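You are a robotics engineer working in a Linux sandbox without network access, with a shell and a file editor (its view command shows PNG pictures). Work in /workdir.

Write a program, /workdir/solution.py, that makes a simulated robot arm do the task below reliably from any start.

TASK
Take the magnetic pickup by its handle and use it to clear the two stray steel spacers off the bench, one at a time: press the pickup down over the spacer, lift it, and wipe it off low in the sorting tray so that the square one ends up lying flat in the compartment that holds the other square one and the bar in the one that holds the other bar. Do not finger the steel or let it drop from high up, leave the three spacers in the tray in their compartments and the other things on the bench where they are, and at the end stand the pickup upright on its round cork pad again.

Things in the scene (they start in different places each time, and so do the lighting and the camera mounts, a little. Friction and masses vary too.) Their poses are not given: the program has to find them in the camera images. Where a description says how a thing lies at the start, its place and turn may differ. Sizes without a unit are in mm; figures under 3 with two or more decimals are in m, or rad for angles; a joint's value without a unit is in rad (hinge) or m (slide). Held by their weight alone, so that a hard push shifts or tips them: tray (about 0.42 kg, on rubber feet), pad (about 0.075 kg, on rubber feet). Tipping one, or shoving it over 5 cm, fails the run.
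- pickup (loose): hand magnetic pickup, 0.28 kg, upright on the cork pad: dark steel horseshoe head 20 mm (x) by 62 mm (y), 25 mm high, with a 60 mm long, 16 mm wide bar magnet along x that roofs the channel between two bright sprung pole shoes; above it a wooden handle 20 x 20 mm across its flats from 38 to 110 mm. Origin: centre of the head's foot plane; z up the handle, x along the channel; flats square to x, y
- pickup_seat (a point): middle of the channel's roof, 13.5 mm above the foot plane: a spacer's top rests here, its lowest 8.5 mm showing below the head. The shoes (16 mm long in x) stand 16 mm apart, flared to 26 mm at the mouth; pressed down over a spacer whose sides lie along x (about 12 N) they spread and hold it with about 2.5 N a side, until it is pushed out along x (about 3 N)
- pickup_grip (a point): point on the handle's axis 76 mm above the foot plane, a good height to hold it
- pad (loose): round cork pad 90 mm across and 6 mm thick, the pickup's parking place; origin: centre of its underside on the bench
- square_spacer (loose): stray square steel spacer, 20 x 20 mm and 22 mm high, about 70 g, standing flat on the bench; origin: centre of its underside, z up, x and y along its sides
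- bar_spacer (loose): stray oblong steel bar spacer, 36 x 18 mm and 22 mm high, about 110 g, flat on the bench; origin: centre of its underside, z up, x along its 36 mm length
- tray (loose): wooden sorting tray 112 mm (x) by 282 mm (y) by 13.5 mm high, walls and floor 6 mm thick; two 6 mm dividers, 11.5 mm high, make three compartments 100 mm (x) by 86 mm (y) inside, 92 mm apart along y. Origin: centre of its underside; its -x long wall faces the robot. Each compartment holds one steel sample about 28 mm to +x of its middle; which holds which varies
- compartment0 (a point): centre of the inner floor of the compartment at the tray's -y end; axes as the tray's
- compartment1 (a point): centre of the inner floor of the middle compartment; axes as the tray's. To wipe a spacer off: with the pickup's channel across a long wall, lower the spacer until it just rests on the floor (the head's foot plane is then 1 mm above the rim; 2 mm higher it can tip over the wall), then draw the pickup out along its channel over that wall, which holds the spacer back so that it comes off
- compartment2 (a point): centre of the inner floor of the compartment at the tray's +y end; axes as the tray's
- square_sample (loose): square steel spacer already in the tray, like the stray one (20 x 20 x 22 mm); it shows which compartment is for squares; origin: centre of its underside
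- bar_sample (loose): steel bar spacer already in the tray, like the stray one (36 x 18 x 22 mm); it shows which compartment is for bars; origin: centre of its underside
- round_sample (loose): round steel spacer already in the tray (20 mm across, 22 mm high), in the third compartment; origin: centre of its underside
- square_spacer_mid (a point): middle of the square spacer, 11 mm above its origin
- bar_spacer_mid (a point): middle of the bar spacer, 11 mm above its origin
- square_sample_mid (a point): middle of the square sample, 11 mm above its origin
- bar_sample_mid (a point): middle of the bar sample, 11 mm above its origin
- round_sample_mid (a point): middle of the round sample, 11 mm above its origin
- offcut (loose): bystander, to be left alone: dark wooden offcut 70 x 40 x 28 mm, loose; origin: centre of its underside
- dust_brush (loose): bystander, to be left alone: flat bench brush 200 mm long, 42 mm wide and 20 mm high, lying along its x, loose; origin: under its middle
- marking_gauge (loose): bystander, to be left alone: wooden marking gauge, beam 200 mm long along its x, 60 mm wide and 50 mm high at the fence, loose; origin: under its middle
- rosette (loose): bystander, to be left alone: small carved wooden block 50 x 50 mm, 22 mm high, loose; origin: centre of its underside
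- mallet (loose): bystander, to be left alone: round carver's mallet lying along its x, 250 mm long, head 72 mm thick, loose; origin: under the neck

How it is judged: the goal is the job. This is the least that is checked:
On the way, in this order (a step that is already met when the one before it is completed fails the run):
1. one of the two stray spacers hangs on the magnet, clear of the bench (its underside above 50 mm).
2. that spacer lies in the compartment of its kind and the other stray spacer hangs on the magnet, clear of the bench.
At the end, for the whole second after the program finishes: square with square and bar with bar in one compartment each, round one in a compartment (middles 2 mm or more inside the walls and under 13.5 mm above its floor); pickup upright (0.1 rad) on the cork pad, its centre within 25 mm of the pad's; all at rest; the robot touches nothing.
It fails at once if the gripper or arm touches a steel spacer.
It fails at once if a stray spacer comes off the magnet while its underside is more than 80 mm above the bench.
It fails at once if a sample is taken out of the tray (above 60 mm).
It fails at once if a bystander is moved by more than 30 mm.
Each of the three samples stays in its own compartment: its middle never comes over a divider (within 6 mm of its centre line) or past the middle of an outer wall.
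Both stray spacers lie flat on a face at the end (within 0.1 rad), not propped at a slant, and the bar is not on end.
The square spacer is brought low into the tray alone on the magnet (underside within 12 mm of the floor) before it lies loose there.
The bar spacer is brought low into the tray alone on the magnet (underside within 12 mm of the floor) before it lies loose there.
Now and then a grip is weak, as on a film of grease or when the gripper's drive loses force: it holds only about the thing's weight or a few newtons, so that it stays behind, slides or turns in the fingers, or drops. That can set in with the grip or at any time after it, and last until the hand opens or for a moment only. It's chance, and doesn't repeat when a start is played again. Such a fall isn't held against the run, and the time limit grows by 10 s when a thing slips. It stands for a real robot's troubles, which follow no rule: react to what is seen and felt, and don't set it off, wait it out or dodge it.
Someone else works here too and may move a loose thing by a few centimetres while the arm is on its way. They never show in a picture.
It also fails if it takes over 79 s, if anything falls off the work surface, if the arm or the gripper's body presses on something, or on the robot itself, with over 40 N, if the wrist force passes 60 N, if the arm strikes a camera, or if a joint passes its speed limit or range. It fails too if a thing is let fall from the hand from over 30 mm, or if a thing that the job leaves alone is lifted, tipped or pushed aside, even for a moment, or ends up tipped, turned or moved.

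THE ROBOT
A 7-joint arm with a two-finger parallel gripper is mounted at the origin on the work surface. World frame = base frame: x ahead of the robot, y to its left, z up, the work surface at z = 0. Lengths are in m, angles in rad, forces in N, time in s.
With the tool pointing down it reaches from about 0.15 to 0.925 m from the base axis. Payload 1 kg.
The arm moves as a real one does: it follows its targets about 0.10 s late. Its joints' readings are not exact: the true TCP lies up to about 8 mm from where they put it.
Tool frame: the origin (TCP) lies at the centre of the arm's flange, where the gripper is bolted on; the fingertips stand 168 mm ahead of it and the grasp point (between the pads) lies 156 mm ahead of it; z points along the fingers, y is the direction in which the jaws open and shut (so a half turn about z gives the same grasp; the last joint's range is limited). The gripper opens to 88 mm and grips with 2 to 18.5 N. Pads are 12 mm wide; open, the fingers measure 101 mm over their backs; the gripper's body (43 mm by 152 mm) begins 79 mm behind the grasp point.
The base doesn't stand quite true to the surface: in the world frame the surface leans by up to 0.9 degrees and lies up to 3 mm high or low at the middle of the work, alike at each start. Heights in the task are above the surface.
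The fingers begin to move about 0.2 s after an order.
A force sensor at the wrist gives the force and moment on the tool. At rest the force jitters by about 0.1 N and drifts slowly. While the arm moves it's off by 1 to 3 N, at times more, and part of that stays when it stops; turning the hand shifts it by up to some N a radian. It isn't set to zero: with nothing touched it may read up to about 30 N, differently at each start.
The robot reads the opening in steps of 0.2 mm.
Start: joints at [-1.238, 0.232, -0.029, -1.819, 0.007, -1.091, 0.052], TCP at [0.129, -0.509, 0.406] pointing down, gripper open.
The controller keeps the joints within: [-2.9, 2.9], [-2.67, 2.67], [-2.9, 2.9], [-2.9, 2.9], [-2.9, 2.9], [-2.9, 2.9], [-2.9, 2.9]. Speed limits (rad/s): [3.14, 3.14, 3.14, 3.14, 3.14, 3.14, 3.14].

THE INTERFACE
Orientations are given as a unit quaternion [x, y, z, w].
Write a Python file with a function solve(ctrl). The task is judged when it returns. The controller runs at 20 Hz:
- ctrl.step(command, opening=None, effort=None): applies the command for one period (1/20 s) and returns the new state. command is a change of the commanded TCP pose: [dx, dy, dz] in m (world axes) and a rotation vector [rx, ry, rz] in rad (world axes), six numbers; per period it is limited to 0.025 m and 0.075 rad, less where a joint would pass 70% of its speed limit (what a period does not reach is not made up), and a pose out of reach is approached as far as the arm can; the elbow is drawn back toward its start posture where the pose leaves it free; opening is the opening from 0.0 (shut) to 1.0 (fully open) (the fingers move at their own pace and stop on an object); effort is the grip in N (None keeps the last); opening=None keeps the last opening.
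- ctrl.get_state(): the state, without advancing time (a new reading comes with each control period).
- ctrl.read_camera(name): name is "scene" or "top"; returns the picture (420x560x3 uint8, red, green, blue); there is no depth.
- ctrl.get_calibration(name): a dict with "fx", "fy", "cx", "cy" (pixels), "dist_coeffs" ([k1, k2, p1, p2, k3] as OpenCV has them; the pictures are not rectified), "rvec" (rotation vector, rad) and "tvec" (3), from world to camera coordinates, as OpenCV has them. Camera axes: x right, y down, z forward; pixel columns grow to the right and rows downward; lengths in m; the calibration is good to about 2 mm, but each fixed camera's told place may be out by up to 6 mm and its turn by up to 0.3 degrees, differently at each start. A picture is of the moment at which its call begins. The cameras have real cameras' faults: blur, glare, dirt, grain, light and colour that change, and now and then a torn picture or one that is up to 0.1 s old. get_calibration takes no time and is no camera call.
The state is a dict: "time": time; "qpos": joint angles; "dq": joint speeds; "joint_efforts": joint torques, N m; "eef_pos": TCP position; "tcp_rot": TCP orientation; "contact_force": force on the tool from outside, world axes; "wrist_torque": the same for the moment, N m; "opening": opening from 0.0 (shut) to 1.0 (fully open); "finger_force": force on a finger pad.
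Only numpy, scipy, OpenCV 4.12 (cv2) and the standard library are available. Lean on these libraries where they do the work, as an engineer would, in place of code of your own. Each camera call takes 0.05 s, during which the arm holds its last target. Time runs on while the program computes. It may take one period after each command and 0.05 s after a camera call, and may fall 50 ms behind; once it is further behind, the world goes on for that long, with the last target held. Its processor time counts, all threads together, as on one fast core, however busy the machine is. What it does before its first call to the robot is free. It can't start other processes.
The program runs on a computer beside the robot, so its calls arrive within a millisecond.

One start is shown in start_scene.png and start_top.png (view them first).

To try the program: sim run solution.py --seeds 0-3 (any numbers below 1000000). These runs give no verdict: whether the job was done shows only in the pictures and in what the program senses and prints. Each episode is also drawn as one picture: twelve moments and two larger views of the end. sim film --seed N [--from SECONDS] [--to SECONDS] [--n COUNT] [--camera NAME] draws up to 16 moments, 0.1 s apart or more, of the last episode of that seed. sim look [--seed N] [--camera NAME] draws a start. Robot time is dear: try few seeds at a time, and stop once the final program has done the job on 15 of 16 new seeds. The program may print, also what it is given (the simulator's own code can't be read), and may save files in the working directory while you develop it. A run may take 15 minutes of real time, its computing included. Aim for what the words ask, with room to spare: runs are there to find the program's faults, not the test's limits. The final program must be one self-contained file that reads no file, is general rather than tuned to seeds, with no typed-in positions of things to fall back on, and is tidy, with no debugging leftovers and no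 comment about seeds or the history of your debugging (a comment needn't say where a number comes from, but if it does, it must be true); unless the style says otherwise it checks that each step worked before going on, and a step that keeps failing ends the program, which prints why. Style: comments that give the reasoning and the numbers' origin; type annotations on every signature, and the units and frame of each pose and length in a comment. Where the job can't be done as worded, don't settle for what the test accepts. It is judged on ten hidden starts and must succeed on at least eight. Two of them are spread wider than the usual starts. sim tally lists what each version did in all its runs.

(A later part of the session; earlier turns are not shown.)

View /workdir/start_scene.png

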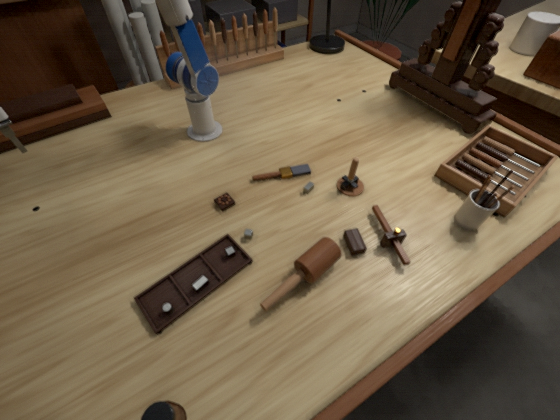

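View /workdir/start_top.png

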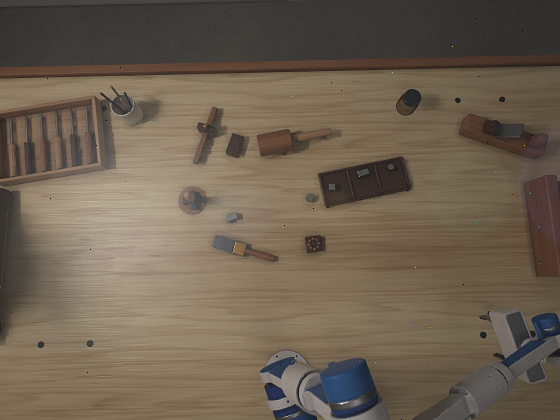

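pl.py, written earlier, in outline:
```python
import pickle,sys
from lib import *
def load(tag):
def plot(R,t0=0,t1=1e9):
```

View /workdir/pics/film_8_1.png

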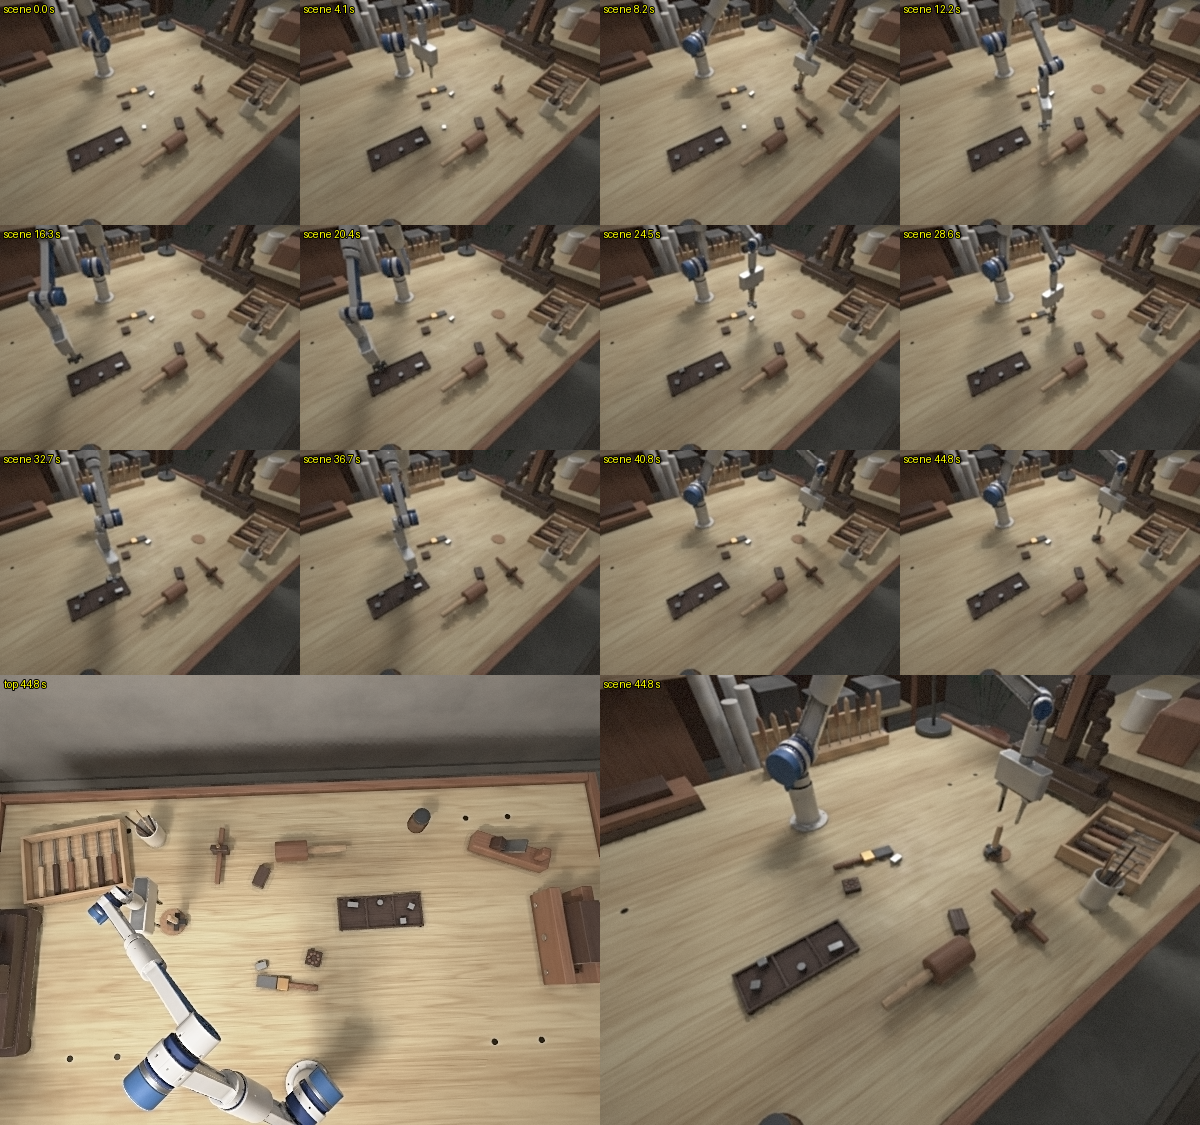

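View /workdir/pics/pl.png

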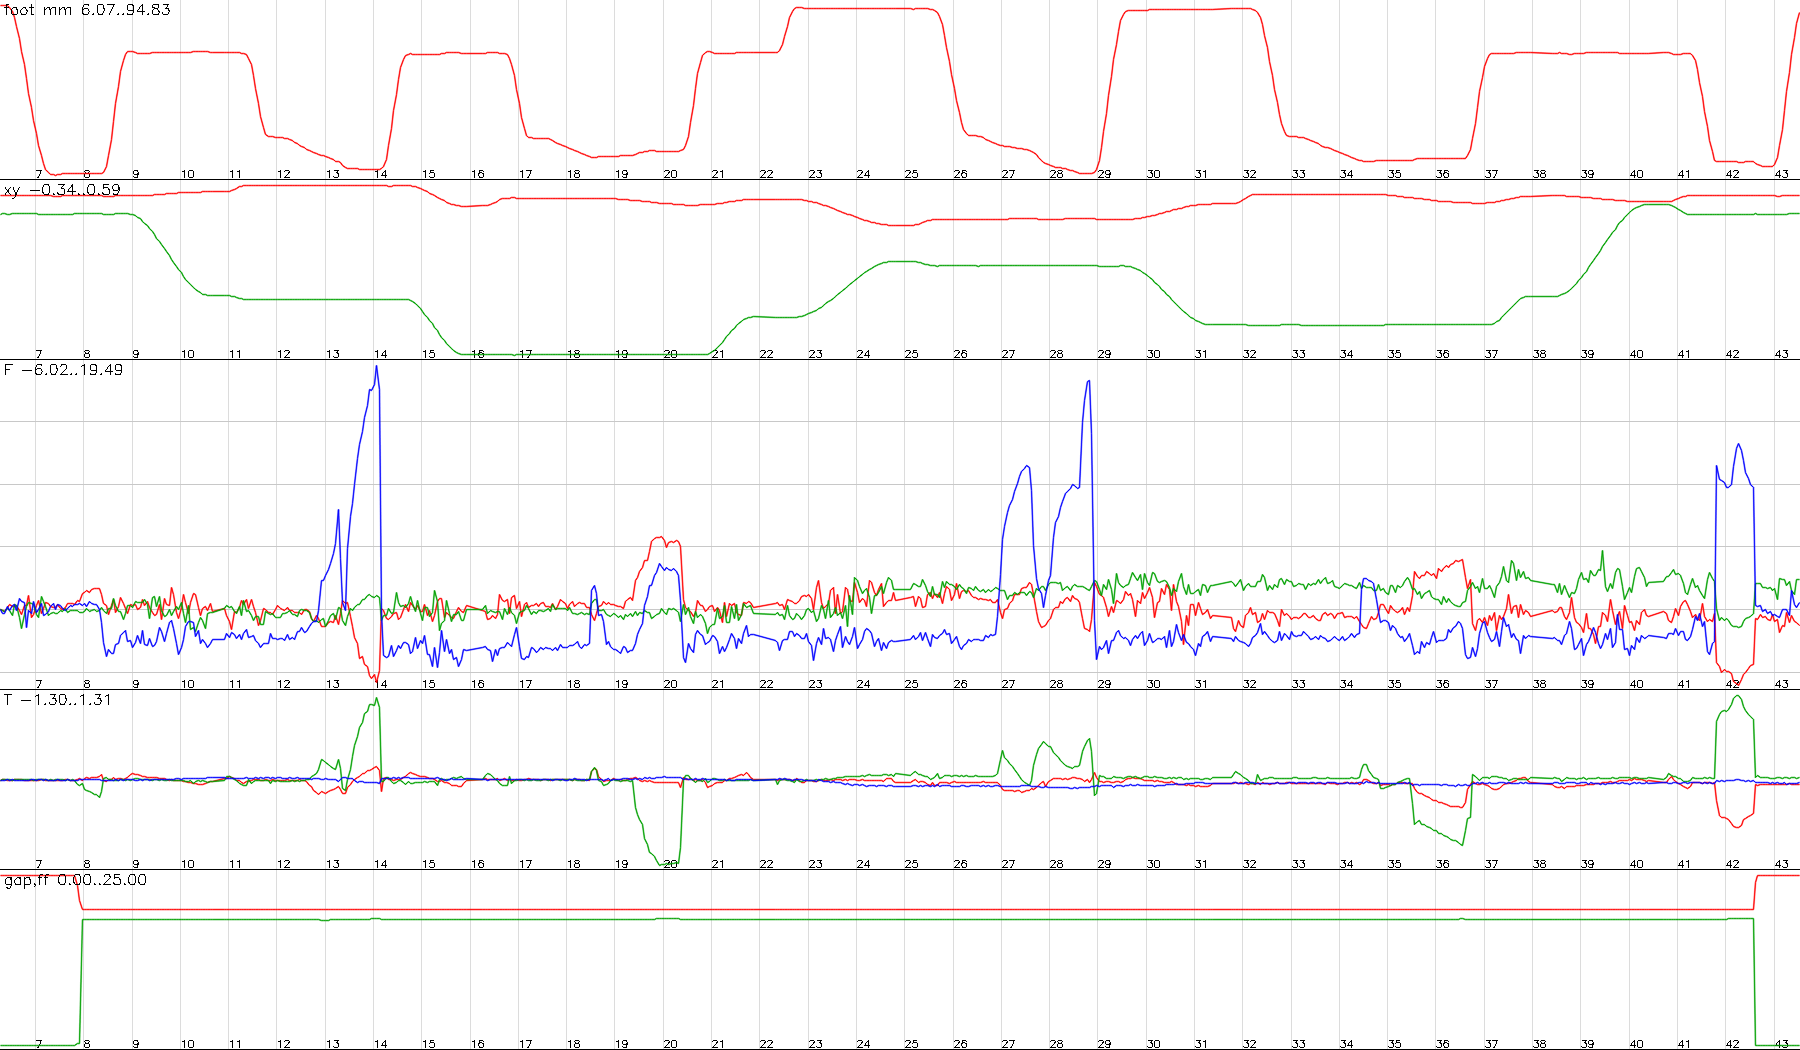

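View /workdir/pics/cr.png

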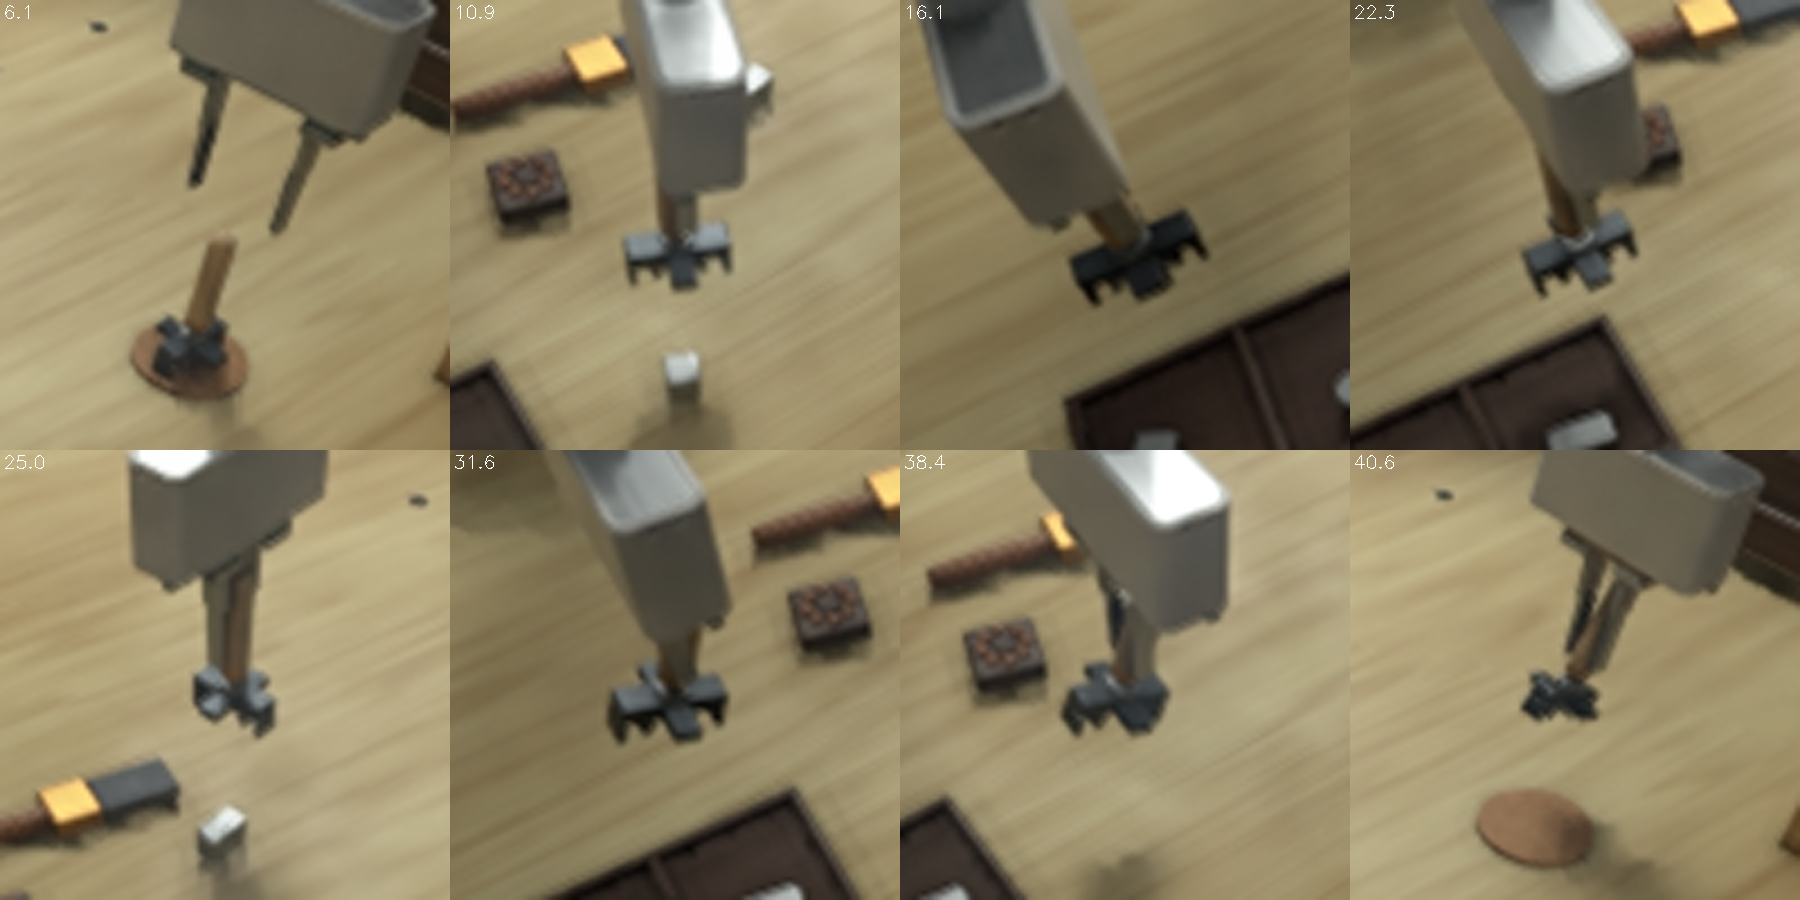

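```bash
cd /workdir; cat > pr.py <<'E'
import sys;from pl import *
d,R=load(sys.argv[1]);np.set_printoptions(suppress=True,linewidth=200,precision=2)
for a,b in zip(sys.argv[2::2],sys.argv[3::2]):
    I=np.flatnonzero((R[:,0]>=float(a))&(R[:,0]<=float(b)));S=R[I];M=rot2(S[0,4]);z=S[:3].mean(0);r0=Rotation.from_quat(d['log'][I[0]][0]['tcp_rot']);print('t  dx dy foot | F(x,y,z) | T(x,y) | rot(mrad) gap ff; yaw',S[0,4])
    for i,r in list(zip(I,S))[::2]:
        w=(Rotation.from_quat(d['log'][i][0]['tcp_rot'])*r0.inv()).as_rotvec()
        print('%.2f'%r[0],np.r_[(r[1:3]-S[0,1:3])@M*1e3,(r[3]-HANG)*1e3],np.r_[(r[5:7]-z[5:7])@M,r[7]-z[7]],(r[8:10]-z[8:10])@M,(w[:2]@M*1e3).round(),r[11:13].round(1))
E
python3 pr.py 30484 12 14.1 18.1 20.8 26.5 29
cat > t12.py <<'E'
import os;os.environ['OPENBLAS_NUM_THREADS']='1'
from pl import *
from multiprocessing import Pool
d,R=load('30484');cam=Camera(d['cal']['scene'],.75);bg=d['pics'][0][1]['scene'].astype(np.float32)
def shape(leg,lx,yoke,sy,st,sl,mtop,mlow,hw,top):
    return ([Prism(box(lx, leg, 0, s * (0.031-leg/2)), 0, yoke, "head") for s in (-1, 1)]+[Prism(box(.016, st, 0, s * (sy+st/2)), sl, yoke, "shoe",0) for s in (-1, 1)]
          + [Prism(box(0.020, hw), yoke, top, "head",SEAT)]
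          + [Prism(box(0.020, 0.016, s * 0.020, 0), mlow, mtop, "head",SEAT) for s in (-1, 1)]
          + [Prism(disc(0.020, 8), 0.025, 0.038, "ferrule"), Prism(disc(0.019, 8), 0.038, 0.111, "handle")])
S=[]
for k in(2,4,5):
    s,P=d['pics'][k];A=Arm.__new__(Arm);A.state=s;p=A.pose;b=upright(PICKUP[:-1],p[:2],p[2]-HANG,p[3])
    pa=Patch(cam,P['scene'].astype(np.float32),[b],6,backdrop=bg);S.append((pa,p,fit([pa],lambda _:[upright(PICKUP,p[:2],p[2]-HANG,p[3])],rounds=12).shifts))
def ev(kw):
    r=[fit([pa],lambda _:[upright(shape(**kw),p[:2],p[2]-HANG,p[3])],shifts=sh,rounds=6,lenience=4) for pa,p,sh in S]
    return kw,round(sum(x.cost for x in r)),[(x.shifts-s[2]).round(2).tolist() for x,s in zip(r,S)]
kw=dict(leg=.005,lx=.02,yoke=.015,sy=.009,st=.005,sl=0,mtop=.0205,mlow=.0135,hw=.062,top=.025);P=Pool(4)
for st in(.002,.001,.001):
    for k in kw:
        if k not in('lx','hw','mlow'):kw=min(P.map(ev,[{**kw,k:round(kw[k]+j*st,4)} for j in(0,-1,1,-2,2) if k=='sl' or kw[k]+j*st>.0005]),key=lambda r:r[1])[0]
    print(ev(kw))
E
python3 t12.py
```

```text
t  dx dy foot | F(x,y,z) | T(x,y) | rot(mrad) gap ff; yaw -3.5641538724232684
12.02 [ 0.    0.   25.84] [-0.17 -0.   -0.04] [ 0. -0.] [0. 0.] [19.9 18.4]
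12.12 [-0.25 -0.15 25.52] [ 0.19 -0.13  0.02] [-0.  0.] [-1.  1.] [19.9 18.4]
12.22 [-0.24 -0.13 24.97] [ 0.09 -0.3   0.32] [-0.01  0.01] [-1.  2.] [19.9 18.4]
12.32 [-0.23 -0.13 23.84] [ 0.24 -0.01  0.07] [ 0. -0.] [-1.  2.] [19.9 18.4]
12.42 [-0.09 -0.05 22.34] [0.35 0.18 0.53] [ 0.   -0.01] [-1.  2.] [19.9 18.4]
12.52 [ 0.   -0.01 20.85] [ 0.72 -0.28  0.86] [ 0.01 -0.01] [-1.  1.] [19.9 18.4]
12.62 [ 0.03  0.05 19.54] [ 0.28 -0.4   0.6 ] [ 0.02 -0.01] [-0.  1.] [19.9 18.4]
12.72 [ 0.02  0.35 18.36] [0.69 0.54 1.19] [ 0.12 -0.02] [-0.  1.] [19.9 18.4]
12.82 [-0.11  0.74 17.21] [0.42 0.58 1.33] [ 0.23 -0.03] [0. 1.] [19.9 18.4]
12.92 [-0.32  0.89 16.4 ] [1.24 0.82 4.63] [ 0.29 -0.23] [0. 1.] [19.9 18.4]
13.02 [-0.63  0.44 15.56] [1.   1.31 5.05] [ 0.3  -0.18] [-0.  2.] [19.9 18.4]
13.12 [-0.87 -0.01 14.48] [1.   0.39 6.02] [ 0.24 -0.14] [-1.  3.] [19.9 18.4]
13.22 [-1.06 -0.47 13.37] [0.46 0.5  7.55] [ 0.2  -0.11] [-2.  3.] [19.9 18.4]
13.32 [-1.29 -0.72 12.69] [ 0.68 -0.39  6.41] [ 0.21 -0.12] [-2.  4.] [19.9 18.4]
13.42 [-0.48 -0.27  9.96] [-0.64  0.54  2.25] [0.12 0.21] [-1.  2.] [19.9 18.4]
13.52 [-0.34 -0.27  9.3 ] [ 0.86 -0.25  9.75] [ 0.13 -0.14] [-1.  1.] [19.9 18.4]
13.62 [-0.5  -0.34  9.27] [ 2.47  0.34 12.28] [ 0.22 -0.51] [-1.  2.] [19.9 18.4]
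13.72 [-0.68 -0.46  9.17] [ 4.03  0.81 15.44] [ 0.29 -0.77] [-1.  2.] [19.9 18.5]
13.82 [-0.84 -0.57  9.13] [ 4.62  0.64 17.62] [ 0.33 -0.99] [-1.  3.] [19.9 18.5]
13.92 [-0.96 -0.68  9.1 ] [ 5.59  0.64 19.83] [ 0.34 -1.13] [-2.  3.] [19.9 18.5]
14.02 [-1.08 -0.83  9.01] [ 5.43  0.79 20.23] [ 0.3  -1.14] [-2.  4.] [19.9 18.5]
t  dx dy foot | F(x,y,z) | T(x,y) | rot(mrad) gap ff; yaw -3.2145296298429025
18.12 [ 0.    0.   19.18] [-0.21 -0.02 -0.14] [0.   0.01] [0. 0.] [19.9 18.5]
18.22 [-0.01 -0.02 18.13] [-0.02  0.04  0.18] [-0.  0.] [-0. -0.] [19.9 18.5]
18.32 [ 0.01 -0.04 17.13] [-0.01 -0.11 -0.32] [0. 0.] [-0. -0.] [19.9 18.5]
18.42 [ 0.03 -0.05 16.15] [ 0.31  0.   -0.14] [-0.01 -0.  ] [-0. -0.] [19.9 18.5]
18.52 [-0.04 -0.06 15.46] [ 0.92 -0.81  4.26] [-0.12 -0.14] [-0. -0.] [19.9 18.5]
18.62 [-0.03 -0.02 15.46] [ 0.85 -1.09  4.01] [-0.15 -0.15] [ 0. -0.] [19.9 18.5]
18.72 [ 0.05 -0.11 15.49] [ 0.14 -0.27  2.33] [-0.01  0.02] [-0. -1.] [19.9 18.5]
18.82 [ 0.13 -0.1  15.51] [ 0.06  0.06 -0.01] [0.01 0.06] [-0. -1.] [19.9 18.5]
18.92 [ 1.2  -0.18 15.58] [ 0.03  0.21 -0.2 ] [0.   0.02] [-1. -1.] [19.9 18.5]
19.02 [ 3.09 -0.44 15.75] [ 0.1   0.03 -0.4 ] [-0.  0.] [-1. -2.] [19.9 18.5]
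19.12 [ 4.97 -0.61 16.09] [ 0.21  0.1  -0.72] [-0.    0.02] [-1. -1.] [19.9 18.5]
19.22 [ 7.33 -0.9  16.33] [-0.17  0.04 -0.24] [0.   0.01] [-1. -0.] [19.9 18.5]
19.32 [10.15 -1.2  16.41] [-0.49 -0.08 -0.49] [-0.02  0.01] [-1.  0.] [19.9 18.5]
19.42 [12.7  -0.79 16.79] [-1.85 -0.31  0.09] [-0.06  0.42] [-0.  2.] [19.9 18.5]
19.52 [14.59 -0.59 17.71] [-2.56 -0.34  1.18] [-0.03  0.61] [1. 5.] [19.9 18.5]
19.62 [17.39 -0.24 18.26] [-3.4  -0.51  3.1 ] [-0.06  0.89] [2. 6.] [19.9 18.5]
19.72 [20.07 -0.02 18.8 ] [-4.12 -0.39  4.68] [-0.07  1.1 ] [2. 7.] [19.9 18.5]
19.82 [23.52  0.15 18.74] [-5.24 -0.18  5.43] [-0.05  1.18] [2. 6.] [19.9 18.5]
19.92 [26.59  0.27 18.5 ] [-5.3  -0.4   6.43] [-0.05  1.3 ] [2. 6.] [19.9 18.5]
20.02 [28.72  0.31 18.48] [-5.05 -0.52  5.85] [-0.06  1.3 ] [2. 6.] [19.9 18.6]
20.12 [30.33  0.32 18.41] [-4.83 -0.76  5.91] [-0.05  1.29] [2. 6.] [19.9 18.6]
20.22 [31.16  0.32 18.4 ] [-4.83 -0.8   6.06] [-0.06  1.27] [2. 5.] [19.9 18.6]
20.32 [31.33  0.33 18.39] [-4.92 -0.47  5.44] [-0.05  1.28] [2. 5.] [19.9 18.6]
20.42 [35.25 -0.59 19.36] [-0.26 -0.81 -1.05] [-0.04  0.01] [-2. -4.] [19.9 18.5]
20.52 [40.59 -0.97 26.3 ] [ 0.54 -0.49  0.08] [-0.01 -0.06] [ -5. -13.] [19.9 18.5]
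20.62 [39.14 -0.17 42.19] [ 0.99  0.8  -0.67] [0.01 0.  ] [-3. -9.] [19.9 18.5]
20.72 [36.48  1.21 58.81] [-0.29  0.23  1.05] [0.   0.02] [ 0. -2.] [19.9 18.5]
t  dx dy foot | F(x,y,z) | T(x,y) | rot(mrad) gap ff; yaw -1.3341022278171086
26.52 [ 0.    0.   26.36] [ 0.04 -0.03  0.05] [-0. -0.] [0. 0.] [19.9 18.5]
26.62 [-0.09  0.23 25.41] [-0.1   0.02  0.  ] [0. 0.] [0. 0.] [19.9 18.5]
26.73 [-0.15  0.49 24.2 ] [-0.05 -0.08  0.23] [ 0. -0.] [0. 0.] [19.9 18.5]
26.82 [-0.18  0.61 22.98] [-0.07 -0.25  0.35] [-0.   -0.01] [0. 0.] [19.9 18.5]
26.93 [-0.19  0.71 21.78] [-0.16 -0.04  1.9 ] [-0.04  0.  ] [0. 0.] [19.9 18.5]
27.02 [-0.21  1.29 21.3 ] [-0.34 -1.48  8.04] [-0.41 -0.01] [1. 0.] [19.9 18.5]
27.12 [-0.26  2.6  20.88] [ 0.5  -0.94 10.19] [-0.26 -0.06] [4. 1.] [19.9 18.5]
27.23 [-0.28  3.81 20.48] [ 0.38 -0.23 11.23] [-0.17 -0.09] [7. 1.] [19.9 18.5]
27.32 [-0.33  4.84 20.1 ] [ 0.42  0.3  12.45] [-0.07 -0.11] [9. 1.] [19.9 18.5]
27.43 [-0.35  5.77 19.7 ] [ 0.34  0.77 13.42] [ 0.01 -0.16] [11.  1.] [19.9 18.5]
27.52 [-0.42  6.58 19.25] [ 0.64  0.81 13.95] [ 0.08 -0.16] [13.  1.] [19.9 18.5]
27.62 [-0.46  6.67 18.55] [ 0.4   1.08 11.96] [ 0.04 -0.1 ] [13.  2.] [19.9 18.5]
27.73 [-0.55  4.29 16.52] [-0.34 -0.93  4.87] [-0.35 -0.01] [7. 1.] [19.9 18.5]
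27.82 [-0.56  1.44 13.81] [-0.8  -2.14  3.74] [-0.47  0.1 ] [1. 1.] [19.9 18.5]
27.93 [-0.43  0.22 11.86] [-0.51 -2.08  3.53] [-0.5   0.05] [-1.  0.] [19.9 18.5]
28.02 [-0.4   0.57 10.82] [-0.98 -1.34  5.16] [-0.44  0.13] [0. 0.] [19.9 18.5]
28.12 [-0.45  1.5  10.21] [-0.77 -0.53  9.37] [-0.31  0.13] [2. 1.] [19.9 18.5]
28.23 [-0.46  2.61  9.75] [-0.64 -0.05 10.56] [-0.22  0.11] [5. 1.] [19.9 18.5]
28.32 [-0.51  3.49  9.24] [-0.22  0.12 11.66] [-0.15  0.09] [7. 1.] [19.9 18.5]
28.43 [-0.51  4.12  8.66] [-0.07 -0.2  12.09] [-0.11  0.08] [8. 1.] [19.9 18.5]
28.52 [-0.55  4.24  7.88] [-0.44  0.11 12.3 ] [-0.13  0.1 ] [8. 1.] [19.9 18.5]
28.62 [-0.56  4.18  7.03] [-0.36 -0.2  12.14] [-0.14  0.09] [8. 1.] [19.9 18.5]
28.73 [-0.54  4.35  6.78] [-0.8  -2.24 19.09] [-0.44  0.12] [8. 1.] [19.9 18.5]
28.82 [-0.53  4.65  6.7 ] [-0.63 -2.54 20.66] [-0.56  0.13] [9. 1.] [19.9 18.5]
28.93 [-0.55  3.89  7.22] [-0.49  1.44  1.55] [0.32 0.07] [7. 1.] [19.9 18.5]
({'leg': 0.003, 'lx': 0.02, 'yoke': 0.015, 'sy': 0.011, 'st': 0.003, 'sl': 0.002, 'mtop': 0.0205, 'mlow': 0.0135, 'hw': 0.062, 'top': 0.025}, 3974, [[[-0.05, 0.06]], [[0.0, 0.0]], [[0.0, 0.0]]])
({'leg': 0.003, 'lx': 0.02, 'yoke': 0.015, 'sy': 0.012, 'st': 0.003, 'sl': 0.002, 'mtop': 0.0205, 'mlow': 0.0135, 'hw': 0.062, 'top': 0.024}, 3945, [[[-0.07, -0.11]], [[-0.1, -0.08]], [[0.0, 0.0]]])
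({'leg': 0.003, 'lx': 0.02, 'yoke': 0.015, 'sy': 0.012, 'st': 0.003, 'sl': 0.001, 'mtop': 0.0195, 'mlow': 0.0135, 'hw': 0.062, 'top': 0.024}, 3878, [[[-0.07, -0.11]], [[-0.1, -0.08]], [[-0.02, -0.14]]])
```

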